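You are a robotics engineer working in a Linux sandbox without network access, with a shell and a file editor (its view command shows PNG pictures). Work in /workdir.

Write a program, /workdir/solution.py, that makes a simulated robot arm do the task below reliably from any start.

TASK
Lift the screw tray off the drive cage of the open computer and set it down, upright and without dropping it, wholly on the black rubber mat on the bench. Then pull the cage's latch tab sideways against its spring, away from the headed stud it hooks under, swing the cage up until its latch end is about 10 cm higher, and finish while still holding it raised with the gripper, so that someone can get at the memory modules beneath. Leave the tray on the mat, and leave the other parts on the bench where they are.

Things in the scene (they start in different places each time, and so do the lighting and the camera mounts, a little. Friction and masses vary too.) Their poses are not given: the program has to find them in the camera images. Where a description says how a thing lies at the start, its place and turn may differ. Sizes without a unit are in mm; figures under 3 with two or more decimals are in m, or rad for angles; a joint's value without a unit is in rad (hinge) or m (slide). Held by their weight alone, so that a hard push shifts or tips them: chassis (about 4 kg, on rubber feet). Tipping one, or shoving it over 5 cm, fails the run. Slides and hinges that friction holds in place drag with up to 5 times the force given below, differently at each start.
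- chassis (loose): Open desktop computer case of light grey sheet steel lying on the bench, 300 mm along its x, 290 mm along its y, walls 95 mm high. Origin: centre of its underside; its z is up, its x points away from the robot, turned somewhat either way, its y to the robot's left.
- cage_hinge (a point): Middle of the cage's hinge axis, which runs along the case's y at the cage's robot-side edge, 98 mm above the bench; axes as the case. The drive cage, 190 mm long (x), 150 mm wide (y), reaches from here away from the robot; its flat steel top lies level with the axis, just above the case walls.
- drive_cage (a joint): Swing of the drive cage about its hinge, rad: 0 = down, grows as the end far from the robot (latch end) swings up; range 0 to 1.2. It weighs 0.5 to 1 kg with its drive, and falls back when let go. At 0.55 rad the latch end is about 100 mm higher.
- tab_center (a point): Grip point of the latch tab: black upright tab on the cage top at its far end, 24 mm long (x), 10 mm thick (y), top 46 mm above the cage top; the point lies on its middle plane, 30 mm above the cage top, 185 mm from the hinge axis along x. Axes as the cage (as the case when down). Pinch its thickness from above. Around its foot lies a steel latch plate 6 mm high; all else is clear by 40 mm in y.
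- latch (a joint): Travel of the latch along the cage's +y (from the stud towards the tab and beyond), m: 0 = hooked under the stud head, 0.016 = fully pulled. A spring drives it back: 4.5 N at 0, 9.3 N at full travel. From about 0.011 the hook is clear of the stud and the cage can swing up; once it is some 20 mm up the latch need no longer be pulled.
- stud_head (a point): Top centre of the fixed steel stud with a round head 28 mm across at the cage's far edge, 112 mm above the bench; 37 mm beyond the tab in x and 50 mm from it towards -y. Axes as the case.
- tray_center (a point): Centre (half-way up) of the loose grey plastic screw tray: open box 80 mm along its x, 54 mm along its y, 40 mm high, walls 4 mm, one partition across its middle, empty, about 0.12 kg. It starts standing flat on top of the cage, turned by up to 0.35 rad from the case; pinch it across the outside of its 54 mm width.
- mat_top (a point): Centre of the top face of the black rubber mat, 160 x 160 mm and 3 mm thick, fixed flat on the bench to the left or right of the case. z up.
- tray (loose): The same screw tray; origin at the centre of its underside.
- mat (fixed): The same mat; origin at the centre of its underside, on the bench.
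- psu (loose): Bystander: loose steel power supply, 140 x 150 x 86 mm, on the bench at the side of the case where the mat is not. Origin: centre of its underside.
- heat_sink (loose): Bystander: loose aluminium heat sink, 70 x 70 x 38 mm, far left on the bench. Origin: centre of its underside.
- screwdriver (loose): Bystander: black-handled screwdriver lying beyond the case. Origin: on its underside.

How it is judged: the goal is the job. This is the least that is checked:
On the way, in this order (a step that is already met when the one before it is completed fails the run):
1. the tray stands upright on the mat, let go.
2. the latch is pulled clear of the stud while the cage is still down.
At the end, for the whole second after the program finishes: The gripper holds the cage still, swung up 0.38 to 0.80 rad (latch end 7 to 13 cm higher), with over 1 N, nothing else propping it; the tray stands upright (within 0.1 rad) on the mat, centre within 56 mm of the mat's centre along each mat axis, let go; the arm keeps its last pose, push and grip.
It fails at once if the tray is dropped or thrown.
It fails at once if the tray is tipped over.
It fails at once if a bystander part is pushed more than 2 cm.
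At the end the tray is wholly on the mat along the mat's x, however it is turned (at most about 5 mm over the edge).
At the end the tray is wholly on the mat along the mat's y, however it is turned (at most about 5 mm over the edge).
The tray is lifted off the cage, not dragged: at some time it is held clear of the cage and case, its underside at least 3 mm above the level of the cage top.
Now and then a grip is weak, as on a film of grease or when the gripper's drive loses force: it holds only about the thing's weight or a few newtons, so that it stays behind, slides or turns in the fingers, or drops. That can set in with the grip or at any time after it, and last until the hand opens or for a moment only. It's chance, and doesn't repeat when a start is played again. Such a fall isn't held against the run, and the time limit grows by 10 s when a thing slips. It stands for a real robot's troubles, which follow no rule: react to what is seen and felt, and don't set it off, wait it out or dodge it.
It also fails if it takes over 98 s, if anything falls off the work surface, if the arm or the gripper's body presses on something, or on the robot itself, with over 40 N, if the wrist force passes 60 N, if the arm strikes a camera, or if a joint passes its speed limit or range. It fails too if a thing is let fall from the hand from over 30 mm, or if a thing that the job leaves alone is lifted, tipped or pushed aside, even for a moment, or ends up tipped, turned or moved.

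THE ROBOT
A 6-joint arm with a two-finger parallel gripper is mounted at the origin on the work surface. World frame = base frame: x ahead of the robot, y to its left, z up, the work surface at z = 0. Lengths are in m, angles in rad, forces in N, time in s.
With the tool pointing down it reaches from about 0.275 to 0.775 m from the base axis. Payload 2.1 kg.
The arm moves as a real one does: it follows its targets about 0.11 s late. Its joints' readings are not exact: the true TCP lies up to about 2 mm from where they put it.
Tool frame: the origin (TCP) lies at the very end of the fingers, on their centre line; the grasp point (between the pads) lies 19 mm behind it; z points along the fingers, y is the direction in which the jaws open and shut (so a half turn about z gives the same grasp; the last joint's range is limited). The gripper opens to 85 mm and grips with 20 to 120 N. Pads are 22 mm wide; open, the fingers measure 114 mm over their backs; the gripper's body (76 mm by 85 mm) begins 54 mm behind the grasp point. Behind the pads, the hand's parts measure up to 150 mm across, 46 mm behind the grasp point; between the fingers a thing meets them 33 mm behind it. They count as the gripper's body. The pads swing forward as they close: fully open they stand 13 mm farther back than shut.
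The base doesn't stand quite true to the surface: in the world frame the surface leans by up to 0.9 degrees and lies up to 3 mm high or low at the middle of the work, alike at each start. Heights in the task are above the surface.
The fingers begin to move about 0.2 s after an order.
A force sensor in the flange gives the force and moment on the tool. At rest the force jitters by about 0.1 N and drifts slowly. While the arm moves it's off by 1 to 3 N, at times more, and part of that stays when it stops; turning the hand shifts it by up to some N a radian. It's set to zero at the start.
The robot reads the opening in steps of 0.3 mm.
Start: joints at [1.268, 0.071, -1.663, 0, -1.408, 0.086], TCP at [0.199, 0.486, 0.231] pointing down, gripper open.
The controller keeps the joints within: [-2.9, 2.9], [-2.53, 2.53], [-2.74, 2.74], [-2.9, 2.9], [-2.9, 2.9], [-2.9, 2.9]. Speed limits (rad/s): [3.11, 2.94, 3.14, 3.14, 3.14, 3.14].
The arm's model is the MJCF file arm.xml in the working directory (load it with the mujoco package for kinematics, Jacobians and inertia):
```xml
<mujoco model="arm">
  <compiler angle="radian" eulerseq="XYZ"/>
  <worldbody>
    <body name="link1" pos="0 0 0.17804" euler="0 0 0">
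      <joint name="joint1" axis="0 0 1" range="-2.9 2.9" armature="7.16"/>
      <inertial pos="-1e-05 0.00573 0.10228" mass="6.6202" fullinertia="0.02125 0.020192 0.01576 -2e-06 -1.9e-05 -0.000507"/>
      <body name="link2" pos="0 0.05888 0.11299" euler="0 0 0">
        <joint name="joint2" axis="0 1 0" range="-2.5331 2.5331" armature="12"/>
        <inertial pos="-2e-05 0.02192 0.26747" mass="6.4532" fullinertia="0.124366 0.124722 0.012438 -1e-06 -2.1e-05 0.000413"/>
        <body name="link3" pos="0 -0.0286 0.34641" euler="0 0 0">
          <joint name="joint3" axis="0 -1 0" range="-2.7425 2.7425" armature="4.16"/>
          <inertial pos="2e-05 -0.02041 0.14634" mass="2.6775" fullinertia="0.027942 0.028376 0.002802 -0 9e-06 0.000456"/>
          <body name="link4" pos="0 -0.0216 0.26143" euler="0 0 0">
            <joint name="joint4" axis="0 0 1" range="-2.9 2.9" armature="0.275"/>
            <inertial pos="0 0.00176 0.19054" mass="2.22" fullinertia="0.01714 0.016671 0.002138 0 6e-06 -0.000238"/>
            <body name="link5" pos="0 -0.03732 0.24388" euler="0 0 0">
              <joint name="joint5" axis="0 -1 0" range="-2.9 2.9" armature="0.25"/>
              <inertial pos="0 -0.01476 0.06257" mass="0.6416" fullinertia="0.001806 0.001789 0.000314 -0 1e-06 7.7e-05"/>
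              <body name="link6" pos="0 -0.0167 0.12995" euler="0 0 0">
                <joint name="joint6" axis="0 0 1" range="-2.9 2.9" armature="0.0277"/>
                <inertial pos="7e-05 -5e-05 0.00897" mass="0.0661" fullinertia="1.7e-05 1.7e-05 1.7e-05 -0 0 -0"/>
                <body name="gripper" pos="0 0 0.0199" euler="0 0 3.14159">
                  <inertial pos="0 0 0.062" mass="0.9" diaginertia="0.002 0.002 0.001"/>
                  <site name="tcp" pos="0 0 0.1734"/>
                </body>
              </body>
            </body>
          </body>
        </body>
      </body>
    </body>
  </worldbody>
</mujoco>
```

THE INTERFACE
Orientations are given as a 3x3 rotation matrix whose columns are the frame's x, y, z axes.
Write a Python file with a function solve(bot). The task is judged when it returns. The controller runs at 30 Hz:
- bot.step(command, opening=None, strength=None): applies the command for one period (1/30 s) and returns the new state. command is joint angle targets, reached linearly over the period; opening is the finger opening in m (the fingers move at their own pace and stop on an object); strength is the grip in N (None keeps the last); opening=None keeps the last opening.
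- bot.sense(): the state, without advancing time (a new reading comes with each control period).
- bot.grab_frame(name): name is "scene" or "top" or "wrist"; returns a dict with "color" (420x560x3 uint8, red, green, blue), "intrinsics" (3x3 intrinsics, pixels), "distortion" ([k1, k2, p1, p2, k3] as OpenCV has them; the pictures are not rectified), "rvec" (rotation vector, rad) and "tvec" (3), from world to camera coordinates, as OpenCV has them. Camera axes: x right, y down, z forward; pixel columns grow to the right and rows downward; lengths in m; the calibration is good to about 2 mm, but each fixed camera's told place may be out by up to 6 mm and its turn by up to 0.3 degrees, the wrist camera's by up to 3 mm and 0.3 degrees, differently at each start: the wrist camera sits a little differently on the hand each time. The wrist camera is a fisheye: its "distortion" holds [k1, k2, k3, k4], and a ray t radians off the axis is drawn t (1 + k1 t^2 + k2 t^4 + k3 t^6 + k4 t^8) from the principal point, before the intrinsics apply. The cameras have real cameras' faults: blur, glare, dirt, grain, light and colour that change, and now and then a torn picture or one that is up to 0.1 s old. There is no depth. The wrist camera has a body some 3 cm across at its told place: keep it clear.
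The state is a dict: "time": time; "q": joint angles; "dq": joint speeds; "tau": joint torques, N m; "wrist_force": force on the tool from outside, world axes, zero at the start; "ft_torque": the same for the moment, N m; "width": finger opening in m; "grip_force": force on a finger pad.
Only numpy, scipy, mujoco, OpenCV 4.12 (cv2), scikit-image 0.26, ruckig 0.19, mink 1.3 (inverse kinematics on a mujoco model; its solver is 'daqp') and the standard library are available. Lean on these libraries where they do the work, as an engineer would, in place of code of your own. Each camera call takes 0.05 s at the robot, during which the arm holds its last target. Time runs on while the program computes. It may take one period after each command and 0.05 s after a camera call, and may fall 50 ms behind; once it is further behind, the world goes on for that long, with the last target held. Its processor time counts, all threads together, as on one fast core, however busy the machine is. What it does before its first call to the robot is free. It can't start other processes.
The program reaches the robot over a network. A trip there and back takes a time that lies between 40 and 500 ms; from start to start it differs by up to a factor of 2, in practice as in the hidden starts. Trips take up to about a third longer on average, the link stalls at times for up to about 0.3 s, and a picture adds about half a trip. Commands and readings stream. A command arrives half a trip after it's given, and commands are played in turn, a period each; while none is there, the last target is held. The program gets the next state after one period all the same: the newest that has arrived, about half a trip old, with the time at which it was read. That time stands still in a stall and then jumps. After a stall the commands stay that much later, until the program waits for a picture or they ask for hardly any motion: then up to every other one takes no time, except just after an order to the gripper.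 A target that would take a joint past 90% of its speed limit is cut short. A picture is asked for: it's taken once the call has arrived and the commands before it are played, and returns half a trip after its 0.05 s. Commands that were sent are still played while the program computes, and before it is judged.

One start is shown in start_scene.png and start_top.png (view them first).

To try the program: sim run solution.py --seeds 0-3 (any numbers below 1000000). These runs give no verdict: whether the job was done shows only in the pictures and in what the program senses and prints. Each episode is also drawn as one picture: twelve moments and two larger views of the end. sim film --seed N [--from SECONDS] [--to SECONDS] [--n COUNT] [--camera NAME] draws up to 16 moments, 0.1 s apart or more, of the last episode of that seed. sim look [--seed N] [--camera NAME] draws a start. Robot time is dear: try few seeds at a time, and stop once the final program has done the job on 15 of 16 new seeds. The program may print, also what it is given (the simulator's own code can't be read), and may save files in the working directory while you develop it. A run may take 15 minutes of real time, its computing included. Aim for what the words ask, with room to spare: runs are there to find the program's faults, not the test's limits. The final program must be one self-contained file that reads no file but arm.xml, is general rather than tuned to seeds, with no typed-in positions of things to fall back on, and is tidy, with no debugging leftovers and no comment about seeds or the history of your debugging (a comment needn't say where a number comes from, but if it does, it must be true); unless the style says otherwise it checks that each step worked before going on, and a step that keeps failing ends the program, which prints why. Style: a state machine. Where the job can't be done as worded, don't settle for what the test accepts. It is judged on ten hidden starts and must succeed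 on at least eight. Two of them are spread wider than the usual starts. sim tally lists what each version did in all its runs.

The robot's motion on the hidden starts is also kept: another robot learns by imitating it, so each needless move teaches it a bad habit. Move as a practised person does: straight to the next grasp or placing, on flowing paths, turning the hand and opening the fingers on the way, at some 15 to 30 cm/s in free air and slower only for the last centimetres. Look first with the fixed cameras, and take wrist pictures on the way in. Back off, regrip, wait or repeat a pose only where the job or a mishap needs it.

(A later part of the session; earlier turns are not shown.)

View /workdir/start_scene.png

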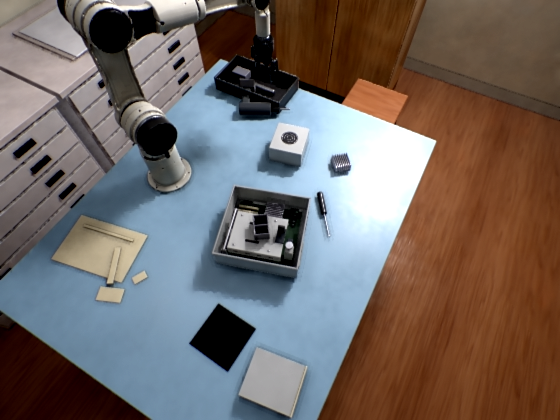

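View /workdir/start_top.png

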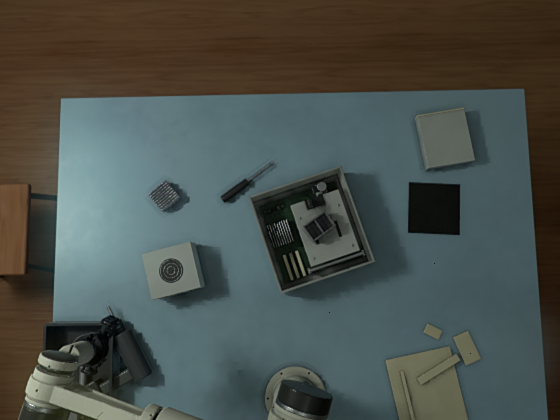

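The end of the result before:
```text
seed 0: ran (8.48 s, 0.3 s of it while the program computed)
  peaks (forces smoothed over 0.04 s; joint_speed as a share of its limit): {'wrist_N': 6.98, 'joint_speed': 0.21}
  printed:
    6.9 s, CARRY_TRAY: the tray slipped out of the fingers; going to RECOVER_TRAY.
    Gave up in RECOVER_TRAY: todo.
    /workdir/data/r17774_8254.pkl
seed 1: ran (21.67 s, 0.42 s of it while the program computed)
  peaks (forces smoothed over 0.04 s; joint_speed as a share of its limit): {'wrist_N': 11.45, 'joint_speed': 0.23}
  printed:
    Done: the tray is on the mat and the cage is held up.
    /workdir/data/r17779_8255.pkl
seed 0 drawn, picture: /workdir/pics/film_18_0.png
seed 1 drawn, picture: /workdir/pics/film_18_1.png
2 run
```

View /workdir/pics/film_18_1.png

```bash
cd /workdir; cat > dev/lg.py <<'E'
import sys;sys.path.insert(0,'/workdir')
from common import *
from solution import *
m=mujoco.MjModel.from_xml_path('/workdir/arm.xml');dd=mujoco.MjData(m)
def fk(q):
    dd.qpos[:]=q;mujoco.mj_kinematics(m,dd);return Pose(dd.site_xpos[0].copy(),dd.site_xmat[0].reshape(3,3).copy())
def load(k): return pickle.load(open(glob.glob('/workdir/data/r*_%s.pkl'%k)[0],'rb'))
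if __name__=='__main__':
  o=load(sys.argv[1]);t0,t1,n=map(float,sys.argv[2:5])
  for st,q,kw,s,p,R in o['log'][::int(n)]:
    if t0<s['time']<t1:
        a=fk(s['q']);print('%-13s %.2f'%(st,s['time']),np.round(p*1000,1),np.round((a.p-p)@R*[1,-1,-1]*1000,1),'F',np.round(s['wrist_force']@a.R*[1,-1,-1],1),'w %.1f g %.1f'%(s['width']*1000,s['grip_force']))
E
python dev/lg.py 8254 4.6 9 2; echo; python dev/lg.py 8255 4.5 30 4
```

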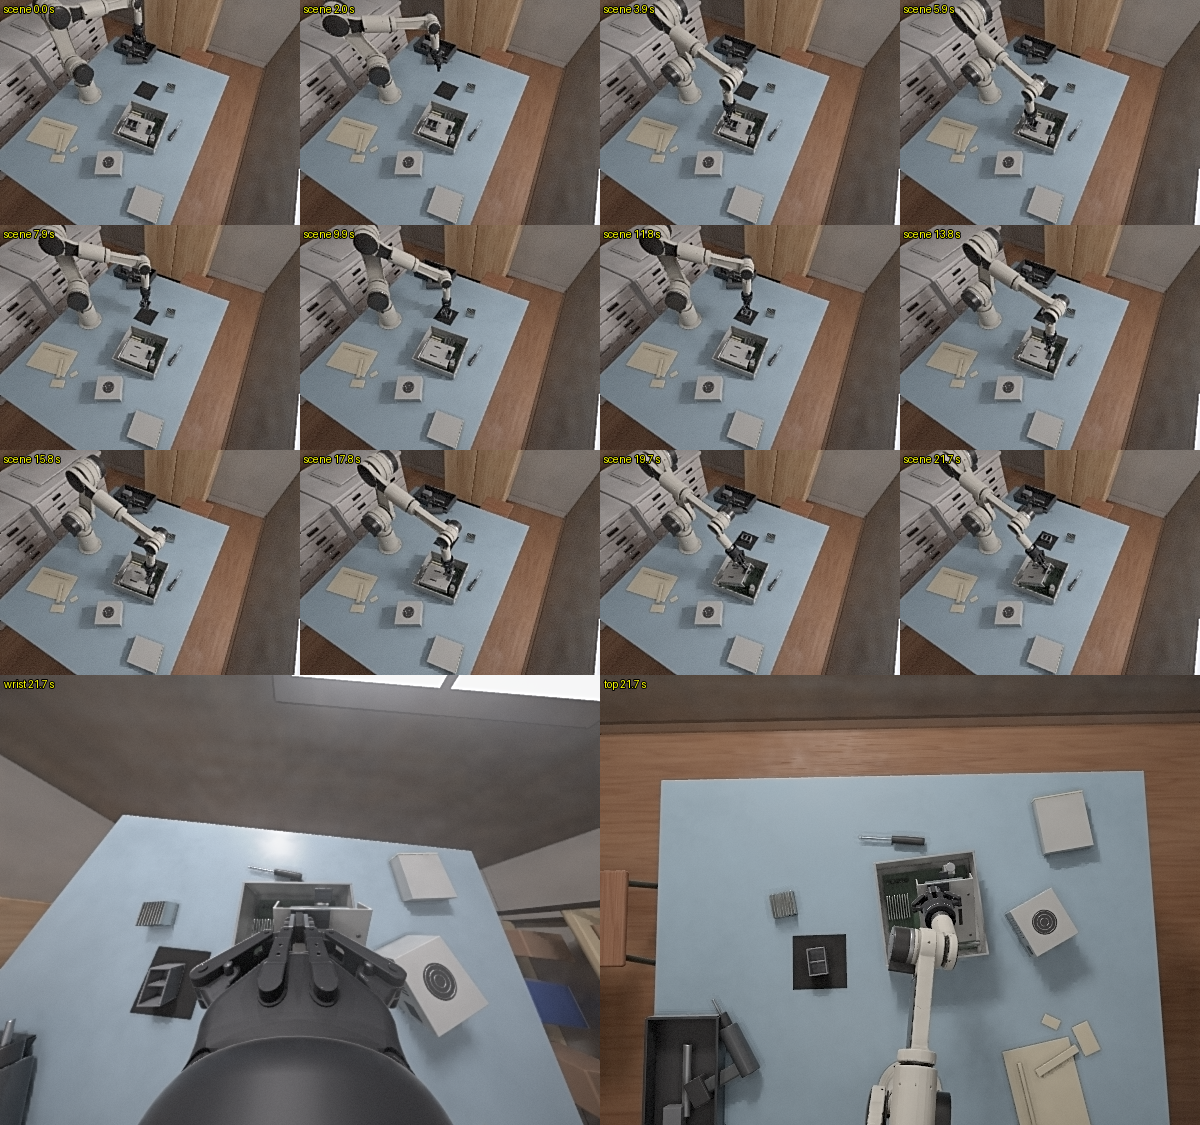

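```text
GRIP_TRAY     4.61 [521.3 -30.8 134.1] [ 4.3 -1.  44.5] F [ 0.9 -1.4 -0.1] w 74.0 g 0.0
GRIP_TRAY     4.67 [521.3 -30.8 125. ] [ 4.1 -1.3 52.5] F [ 1.1 -1.6 -0.1] w 74.0 g 0.0
GRIP_TRAY     4.79 [521.3 -30.8 117.5] [ 2.5 -0.9 52.6] F [ 0.5 -1.8  0.1] w 74.0 g 0.0
GRIP_TRAY     4.86 [521.3 -30.8 112.3] [ 1.5 -0.6 50.6] F [ 0.4 -2.7 -0. ] w 74.0 g 0.0
GRIP_TRAY     4.91 [521.3 -30.8 109.2] [ 0.9 -0.4 47. ] F [ 1.2 -2.9  0.2] w 74.0 g 0.0
GRIP_TRAY     4.96 [521.3 -30.8 108. ] [ 0.5 -0.2 40.9] F [ 0.7 -2.   0.1] w 74.0 g 0.0
GRIP_TRAY     5.04 [521.3 -30.8 107.8] [-0.1  0.1 28.5] F [ 0.8 -3.1 -0.4] w 74.0 g 0.0
GRIP_TRAY     5.11 [521.3 -30.8 107.8] [-0.5  0.6 20.8] F [-0.  -1.5 -0.4] w 74.0 g 0.0
GRIP_TRAY     5.18 [521.3 -30.8 107.8] [-0.1  0.1 13.7] F [-0.  -2.5  0.1] w 74.0 g 0.0
GRIP_TRAY     5.27 [521.3 -30.8 107.8] [-0.1  0.2  6.3] F [ 0.8 -3.2 -0. ] w 74.0 g 0.0
GRIP_TRAY     5.33 [521.3 -30.8 107.8] [-0.3  0.3  2.6] F [ 1.4 -2.2 -1.6] w 74.0 g 0.0
GRIP_TRAY     5.37 [521.3 -30.8 107.8] [-0.3  0.3  1.1] F [ 1.3 -2.2 -0. ] w 74.0 g 0.0
GRIP_TRAY     5.45 [521.3 -30.8 107.8] [-0.1  0.1  0. ] F [ 0.9 -2.3  0.2] w 74.0 g 0.0
GRIP_TRAY     5.52 [521.3 -30.8 107.8] [ 0. -0.  0.] F [ 0.6 -2.4  0.3] w 74.0 g 0.0
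GRIP_TRAY     5.58 [521.3 -30.8 107.8] [ 0.1 -0.1 -0. ] F [ 1.  -2.5 -0.4] w 74.0 g 0.0
GRIP_TRAY     5.65 [521.3 -30.8 107.8] [ 0.1 -0.1  0. ] F [ 0.8 -2.1  0.3] w 67.0 g 0.0
GRIP_TRAY     5.72 [521.3 -30.8 107.8] [ 0.1 -0.1 -0. ] F [ 1.1 -2.2 -0.2] w 57.3 g 0.0
GRIP_TRAY     5.74 [521.3 -30.8 107.8] [ 0.1 -0.1  0. ] F [ 3.  -5.8 12.8] w 53.7 g 11.5
CARRY_TRAY    5.81 [521.3 -30.8 107.8] [ 0.1 -0.2  0.2] F [ 1.8 -1.2  2.4] w 53.5 g 36.2
CARRY_TRAY    5.93 [521.3 -30.8 108.5] [ 0.1 -0.2 -0.5] F [ 1.3 -1.4  2. ] w 53.5 g 36.9
CARRY_TRAY    5.99 [521.3 -30.8 111.1] [ 0.1 -0.2 -3. ] F [ 1.9 -2.1  2.5] w 53.5 g 36.9
CARRY_TRAY    6.05 [521.3 -30.8 116.5] [ 0.  -0.1 -8.6] F [ 1.1 -2.6  0.6] w 54.0 g 6.4
CARRY_TRAY    6.11 [521.3 -30.9 125.1] [  0.   -0.  -17.2] F [ 1.3 -2.6  0.4] w 54.0 g 4.8
CARRY_TRAY    6.20 [521.3 -31.3 136.7] [  0.3   0.3 -28.9] F [ 1.6 -2.5  0.2] w 54.0 g 4.6
CARRY_TRAY    6.26 [521.7 -33.7 151.2] [  1.8   2.2 -43.4] F [ 1.5 -2.3 -0.9] w 54.0 g 4.5
CARRY_TRAY    6.33 [523.6 -44.6 163.7] [  8.   11.5 -55.3] F [ 1.1 -2.3 -0.9] w 54.0 g 4.4
CARRY_TRAY    6.38 [526.5 -62.4 167.2] [ 17.4  27.  -56.6] F [ 1.  -2.6 -1.2] w 54.0 g 4.1
CARRY_TRAY    6.45 [529.6 -80.8 167.9] [ 26.1  43.5 -52.3] F [ 1.2 -1.7 -1.7] w 54.0 g 3.6
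CARRY_TRAY    6.52 [532.6 -99.2 168. ] [ 32.7  61.1 -44.5] F [ 0.3 -2.3 -2.3] w 54.0 g 3.2
CARRY_TRAY    6.59 [ 535.7 -117.6  168. ] [ 36.7  79.2 -31.4] F [ 0.8 -1.4 -1.5] w 53.5 g 3.3
CARRY_TRAY    6.66 [ 538.8 -135.8  168. ] [ 38.2  96.5 -18.8] F [ 3.2 -2.1 -0.4] w 43.5 g 0.0
CARRY_TRAY    6.68 [ 541.1 -149.7  168. ] [ 36.9 110.1 -14.4] F [ 2.8 -2.1 -0.4] w 39.6 g 0.0
CARRY_TRAY    6.75 [ 542. -155.  168.] [ 33.9 106.5  -4.2] F [ 2.4 -1.4  0.8] w 29.1 g 0.0
CARRY_TRAY    6.86 [ 542.  -155.4  168. ] [26.3 79.8  2.9] F [ 2.1 -3.   1.4] w 11.6 g 0.0

GRIP_TRAY     4.55 [ 483.2 -114.7  140.5] [-4.   8.5 35.7] F [-6.2  1.3  0.2] w 74.0 g 0.0
GRIP_TRAY     4.68 [ 483.4 -115.1  122. ] [-1.4  4.2 45.9] F [-6.2  0.5  0.5] w 74.0 g 0.0
GRIP_TRAY     4.80 [ 483.4 -115.1  110.6] [ 0.   1.  42.4] F [-5.4  0.6  1. ] w 74.0 g 0.0
GRIP_TRAY     4.92 [ 483.4 -115.1  107.4] [-0.3  0.1 26.4] F [-6.5  0.3 -0.5] w 74.0 g 0.0
GRIP_TRAY     5.08 [ 483.4 -115.1  107.3] [-0.5  0.1  8.5] F [-6.5  0.5 -0.2] w 74.0 g 0.0
GRIP_TRAY     5.22 [ 483.4 -115.1  107.3] [-0.3  0.1  0.9] F [-5.8  1.   0.4] w 74.0 g 0.0
GRIP_TRAY     5.34 [ 483.4 -115.1  107.3] [ 0.1 -0.   0.2] F [-5.9  1.   0.6] w 74.0 g 0.0
GRIP_TRAY     5.47 [ 483.4 -115.1  107.3] [ 0.2 -0.1  0.2] F [-6.2  0.9  0.5] w 73.4 g 0.0
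GRIP_TRAY     5.60 [ 483.4 -115.1  107.3] [ 0.1 -0.1  0.2] F [-6.3  0.2  1.2] w 56.2 g 0.0
CARRY_TRAY    5.74 [ 483.4 -115.1  108. ] [ 0.3 -0.1 -0.3] F [-7.   1.6  8.1] w 53.5 g 36.5
CARRY_TRAY    5.87 [ 483.4 -115.1  116. ] [ 0.3 -0.2 -8.3] F [-6.4  1.7  8.3] w 53.5 g 36.5
CARRY_TRAY    6.00 [ 483.3 -114.5  136.2] [  0.4  -0.7 -28.5] F [-7.4  1.3  8.3] w 53.5 g 36.5
CARRY_TRAY    6.14 [ 479.4 -100.8  162.7] [  1.2 -14.5 -53.8] F [-6.7  0.9 -2.2] w 53.5 g 36.9
CARRY_TRAY    6.27 [469.6 -65.5 167.3] [  6.6 -50.8 -49.5] F [-6.7  0.8 -2.6] w 53.5 g 36.9
CARRY_TRAY    6.42 [459.5 -29.5 167.5] [ 12.1 -86.1 -24.9] F [-5.7 -0.4 -1.9] w 53.5 g 36.9
CARRY_TRAY    6.51 [449.4   6.4 167.5] [  17.4 -112.4   -7.7] F [-5.3 -2.2  0. ] w 53.5 g 37.0
CARRY_TRAY    6.67 [439.4  42.4 167.5] [  18.  -107.9    1.6] F [-6.8 -0.4 -0. ] w 53.5 g 37.0
CARRY_TRAY    6.80 [429.3  78.3 167.5] [  18.2 -107.1    1.7] F [-6.   0.6 -2.6] w 53.5 g 37.0
CARRY_TRAY    6.94 [419.2 114.3 167.5] [  18.3 -104.9    1.6] F [-6.2  1.5 -0.8] w 53.5 g 37.0
CARRY_TRAY    7.07 [409.2 150.2 167.5] [  19.8 -111.3    1.7] F [-6.3 -1.  -1.2] w 53.5 g 37.0
CARRY_TRAY    7.21 [399.1 186.2 166.6] [  20.2 -111.3    2.5] F [-7.  -0.4 -1.5] w 53.5 g 37.0
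CARRY_TRAY    7.34 [389.3 221.3 159.3] [  20.4 -110.2    9.9] F [-6.5 -0.  -1.2] w 53.5 g 36.9
CARRY_TRAY    7.46 [381.2 250.  137.6] [  19.6 -107.4   31.4] F [-5.9 -0.5 -0.5] w 53.5 g 36.9
CARRY_TRAY    7.59 [377.  265.3 104.4] [ 15.9 -86.3  64. ] F [-6.1 -0.2 -1.6] w 53.5 g 36.9
CARRY_TRAY    7.71 [375.5 270.4  73.4] [ 11.6 -59.6  90.3] F [-5.9  0.1 -0.1] w 53.5 g 36.9
CARRY_TRAY    7.88 [375.2 271.5  53.9] [  5.5 -20.5  84.6] F [-6.3  0.8 -0.5] w 53.5 g 36.9
CARRY_TRAY    8.01 [375.2 271.6  46.5] [ 2.4 -5.9 60.9] F [-6.8  1.6 -0.8] w 53.5 g 37.0
SET_TRAY_DOWN 8.07 [375.2 271.6  45.9] [ 1.3 -2.6 44.6] F [-6.8  2.  -1. ] w 53.5 g 37.0
SET_TRAY_DOWN 8.26 [375.2 271.6  45.9] [ 0.3 -0.2 11.7] F [-7.1 -0.3 -1.8] w 53.5 g 37.0
SET_TRAY_DOWN 8.82 [375.4 271.4  45.7] [0.2 0.4 0.8] F [-6.8  0.4 -0.7] w 53.5 g 37.0
SET_TRAY_DOWN 8.95 [377.5 269.1  43.2] [-1.9  2.7  3. ] F [-6.7  0.5 -0.8] w 53.5 g 37.0
SET_TRAY_DOWN 9.08 [381.2 265.2  35.7] [-5.3  7.  10.4] F [-6.6  0.4 -0.9] w 53.5 g 37.0
SET_TRAY_DOWN 9.23 [383.3 262.9  25.6] [-6.5  9.  19.6] F [-6.4  1.  -0.4] w 53.5 g 37.0
SET_TRAY_DOWN 9.36 [383.8 262.4  18.6] [-4.5  6.4 22.6] F [-6.8  0.1 -0.7] w 53.5 g 37.0
SET_TRAY_DOWN 9.48 [383.8 262.4  17. ] [-1.7  2.6 16.8] F [-5.9  0.2 -0.9] w 53.5 g 37.0
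SET_TRAY_DOWN 9.63 [383.8 262.4  16.9] [-0.7 -0.1  6.8] F [-6.5  0.3 -1. ] w 53.5 g 37.0
SET_TRAY_DOWN 9.73 [383.8 262.4  16.9] [-0.3 -0.2  2.5] F [-6.2  0.6 -0.5] w 53.5 g 37.0
SET_TRAY_DOWN 9.90 [383.8 262.4  16.9] [-0.2 -0.1 -0.1] F [-7.1  0.1 -0.9] w 53.5 g 37.0
SET_TRAY_DOWN 10.03 [383.8 262.4  16.9] [-0.1 -0.  -0.1] F [-7.   0.2 -1.1] w 53.5 g 37.0
SET_TRAY_DOWN 10.17 [383.8 262.4  16.9] [-0.1 -0.  -0.1] F [-7.2  0.2 -0.8] w 53.5 g 37.0
SET_TRAY_DOWN 10.30 [383.8 262.4  16.9] [-0.1 -0.  -0.1] F [-7.2  0.2 -1.1] w 53.5 g 37.0
SET_TRAY_DOWN 10.43 [383.8 262.4  16.9] [-0.1  0.  -0.1] F [-7.   0.3  0.5] w 64.0 g 0.0
REACH_TAB     10.56 [383.8 262.4  18.6] [-0.1  0.  -1.8] F [-6.9  0.1  0.2] w 74.0 g 0.0
REACH_TAB     10.70 [383.8 262.3  29.5] [ -0.1   0.  -12.6] F [-6.9  0.1  0.6] w 74.0 g 0.0
REACH_TAB     10.82 [384.  262.   52.8] [ -0.2   0.4 -35.9] F [-7.   0.3  0.2] w 74.0 g 0.0
REACH_TAB     10.90 [385.8 259.2  86.8] [ -1.6   3.4 -69.2] F [-6.2  0.2  0.2] w 74.0 g 0.0
REACH_TAB     11.08 [392.2 248.8 121.8] [ -8.1  13.5 -91.7] F [-7.3  0.5 -0.2] w 74.0 g 0.0
REACH_TAB     11.23 [405.6 227.  148.5] [-18.6  36.2 -90. ] F [-6.6  0.7 -0.7] w 74.0 g 0.0
REACH_TAB     11.37 [423.6 197.9 163.1] [-31.2  63.2 -69.7] F [-5.7  1.2  0.8] w 74.0 g 0.0
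REACH_TAB     11.50 [442.8 166.7 170.3] [-40.4  83.8 -42.4] F [-6.9  1.1 -0. ] w 57.3 g 0.0
REACH_TAB     11.62 [462.4 135.1 173.7] [-46.2  96.4 -23.4] F [-8.1  0.6 -0.1] w 39.6 g 0.0
REACH_TAB     11.73 [482.  103.4 175.1] [-49.6 102.9 -11.8] F [-6.   0.3 -0.6] w 34.1 g 0.0
REACH_TAB     11.87 [501.6  71.6 175.3] [-50.  103.3  -3.8] F [-7.1  0.7  0.4] w 34.1 g 0.0
REACH_TAB     12.01 [521.2  39.8 174.7] [-49.2 101.2   0.5] F [-5.3 -0.7 -0.1] w 34.1 g 0.0
REACH_TAB     12.12 [540.8   8.1 173.6] [-52.4 107.4   2.7] F [-5.8  1.2 -0.4] w 34.1 g 0.0
REACH_TAB     12.29 [560.4 -23.6 172.2] [-47.3  96.8   4.5] F [-6.   0.5  0.8] w 34.1 g 0.0
REACH_TAB     12.43 [578.1 -52.3 170.7] [-44.7  91.4   5.3] F [-7.  -0.6  0.9] w 34.1 g 0.0
REACH_TAB     12.56 [590.  -71.5 169.7] [-39.3  80.3   5.4] F [-6.   0.5  0.6] w 34.1 g 0.0
REACH_TAB     12.68 [595.3 -80.2 169.2] [-29.   59.3   4.5] F [-6.7  0.2  0.5] w 34.1 g 0.0
REACH_TAB     12.82 [596.1 -81.4 169.1] [-14.6  29.8   3.1] F [-5.9  0.2  0.6] w 34.1 g 0.0
SIGHT_TAB     12.95 [596.1 -81.4 169.1] [-5.6 10.6  1.5] F [-6.1  0.1  0.9] w 34.1 g 0.0
GRIP_TAB      14.14 [596.1 -81.4 169.1] [0. 0. 0.] F [-6.6  0.8 -0.1] w 34.1 g 0.0
GRIP_TAB      14.25 [596.2 -81.4 168.6] [-0.1  0.   0.5] F [-6.3  1.   0. ] w 34.1 g 0.0
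GRIP_TAB      14.34 [596.9 -81.2 163. ] [-0.9 -0.1  6.1] F [-6.4  1.1 -0. ] w 34.1 g 0.0
GRIP_TAB      14.47 [597.7 -81.  149. ] [-1.7 -0.2 20.1] F [-6.2  0.9 -0.3] w 34.1 g 0.0
GRIP_TAB      14.68 [598.  -80.9 131.4] [-1.2 -0.4 36.5] F [-5.9  0.8  0.3] w 34.1 g 0.0
GRIP_TAB      14.81 [598.  -80.9 117.2] [-0.2 -0.6 41.9] F [-6.   0.1  0.4] w 34.1 g 0.0
GRIP_TAB      14.95 [598.  -80.9 111.2] [-0.2 -0.2 29.9] F [-6.4 -0.3  0.1] w 34.1 g 0.0
GRIP_TAB      15.07 [598.  -80.9 110.6] [-0.5  0.  14.2] F [-5.4  0.   0.3] w 34.1 g 0.0
GRIP_TAB      15.19 [598.  -80.9 110.6] [-0.6  0.1  3.9] F [-6.2  0.2 -0.8] w 34.1 g 0.0
GRIP_TAB      15.31 [598.  -80.9 110.6] [-0.3  0.   0.2] F [-6.2  0.7 -0.7] w 34.1 g 0.0
GRIP_TAB      15.47 [598.  -80.9 110.6] [ 0.1 -0.   0.1] F [-6.   0.2  0.1] w 34.1 g 0.0
GRIP_TAB      15.57 [598.  -80.9 110.6] [ 0.1 -0.   0. ] F [-6.2  0.3 -0.3] w 29.4 g 0.0
GRIP_TAB      15.73 [598.  -80.9 110.6] [ 0.1 -0.6  0.1] F [-6.5 -4.4  3.4] w 9.4 g 53.5
PULL_LATCH    15.88 [598.  -80.3 110.6] [ 0.1 -1.2  0.1] F [-6.9 -4.4  2.7] w 9.4 g 53.4
PULL_LATCH    15.98 [597.6 -76.7 110.6] [ 0.1 -4.8  0.1] F [-7.  -4.3  2.9] w 9.4 g 53.4
PULL_LATCH    16.14 [597.1 -71.5 110.6] [  0.1 -10.1   0.1] F [-7.1 -4.3  1.6] w 9.4 g 53.4
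PULL_LATCH    16.25 [596.7 -67.7 110.6] [  0.1 -13.4   0.1] F [-5.4 -4.7  1.4] w 9.4 g 53.3
PULL_LATCH    16.39 [596.6 -66.9 110.6] [  0.  -10.5   0.1] F [-5.1 -6.3  1.5] w 9.4 g 53.2
PULL_LATCH    16.54 [596.6 -66.9 110.6] [ 0.1 -4.9  0.2] F [-5.3 -7.6  1.2] w 9.4 g 53.1
PULL_LATCH    16.67 [596.6 -66.9 110.6] [ 0.1 -2.   0.2] F [-5.3 -8.4  0.8] w 9.4 g 53.1
SWING_CAGE    16.80 [596.6 -66.9 110.7] [ 0.1 -1.5  0.1] F [-5.4 -8.9  1.1] w 9.4 g 53.1
SWING_CAGE    16.95 [596.5 -66.9 112.1] [ 0.1 -1.5 -1.3] F [-5.7 -9.1  1.2] w 9.4 g 53.1
SWING_CAGE    17.05 [596.2 -67.  115.6] [ 0.3 -1.5 -4.8] F [-5.4 -8.9  1.4] w 9.4 g 53.1
SWING_CAGE    17.22 [595.6 -67.  121.1] [  0.4  -1.5 -10.3] F [-4.  -8.6 -3.5] w 9.4 g 52.6
SWING_CAGE    17.35 [594.5 -67.2 128.8] [  0.4  -1.2 -16.6] F [-1.6 -8.9 -5.8] w 9.4 g 52.5
SWING_CAGE    17.45 [592.7 -67.4 138.4] [  0.1  -1.1 -23.3] F [-1.7 -8.1 -4.3] w 9.4 g 52.5
SWING_CAGE    17.61 [590.1 -67.6 148.7] [ -0.1  -1.1 -27.5] F [-2.4 -8.3 -4.7] w 9.4 g 52.4
SWING_CAGE    17.72 [586.9 -68.  158.9] [ -0.5  -1.1 -31.6] F [-1.  -7.6 -4.9] w 9.4 g 52.4
SWING_CAGE    17.88 [583.2 -68.4 168.9] [ -0.4  -1.  -32.1] F [-1.5 -9.1 -4.6] w 9.4 g 52.4
SWING_CAGE    17.98 [578.9 -68.8 178.7] [ -0.5  -1.  -34.2] F [-2.7 -8.6 -4.4] w 9.4 g 52.5
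SWING_CAGE    18.14 [574.2 -69.3 187.9] [ -0.1  -1.  -31.3] F [-2.  -9.4 -4.2] w 9.4 g 52.5
SWING_CAGE    18.28 [569.8 -69.8 195.5] [  0.3  -1.  -28.7] F [-1.8 -8.4 -3.3] w 9.4 g 52.5
SWING_CAGE    18.42 [566.3 -70.2 201.1] [  0.8  -0.9 -24.5] F [-2.9 -8.9 -3.3] w 9.4 g 52.6
SWING_CAGE    18.54 [563.8 -70.4 204.7] [  1.2  -0.9 -19.1] F [-2.8 -8.9 -2.5] w 9.4 g 52.6
SWING_CAGE    18.61 [562.4 -70.6 206.6] [  1.4  -0.9 -16.7] F [-2.7 -8.3 -3. ] w 9.4 g 52.6
SWING_CAGE    18.81 [562.1 -70.6 207. ] [ 1.5 -1.  -6.5] F [-3.1 -8.8 -2.8] w 9.4 g 52.7
CONFIRM       18.95 [562.1 -70.6 207.1] [ 1.4 -1.  -1.9] F [-3.1 -9.6 -2.9] w 9.4 g 52.7
CONFIRM       19.07 [562.1 -70.6 207.1] [ 1.3 -1.   0.2] F [-3.4 -9.8 -2.4] w 9.4 g 52.7
CONFIRM       19.18 [562.1 -70.6 207.1] [ 1.3 -1.   0.6] F [-3.3 -9.6 -1.9] w 9.4 g 52.7
CONFIRM       19.35 [562.1 -70.6 207.1] [ 1.3 -1.   0.6] F [-3.2 -9.2 -1.7] w 9.4 g 52.8
CONFIRM       19.86 [562.1 -70.6 207.1] [ 1.3 -1.   0.6] F [-2.9 -9.5 -1.6] w 9.4 g 52.8
CONFIRM       20.03 [562.1 -70.6 207.1] [ 1.3 -1.   0.6] F [-3.1 -9.6 -1.5] w 9.4 g 52.8
```

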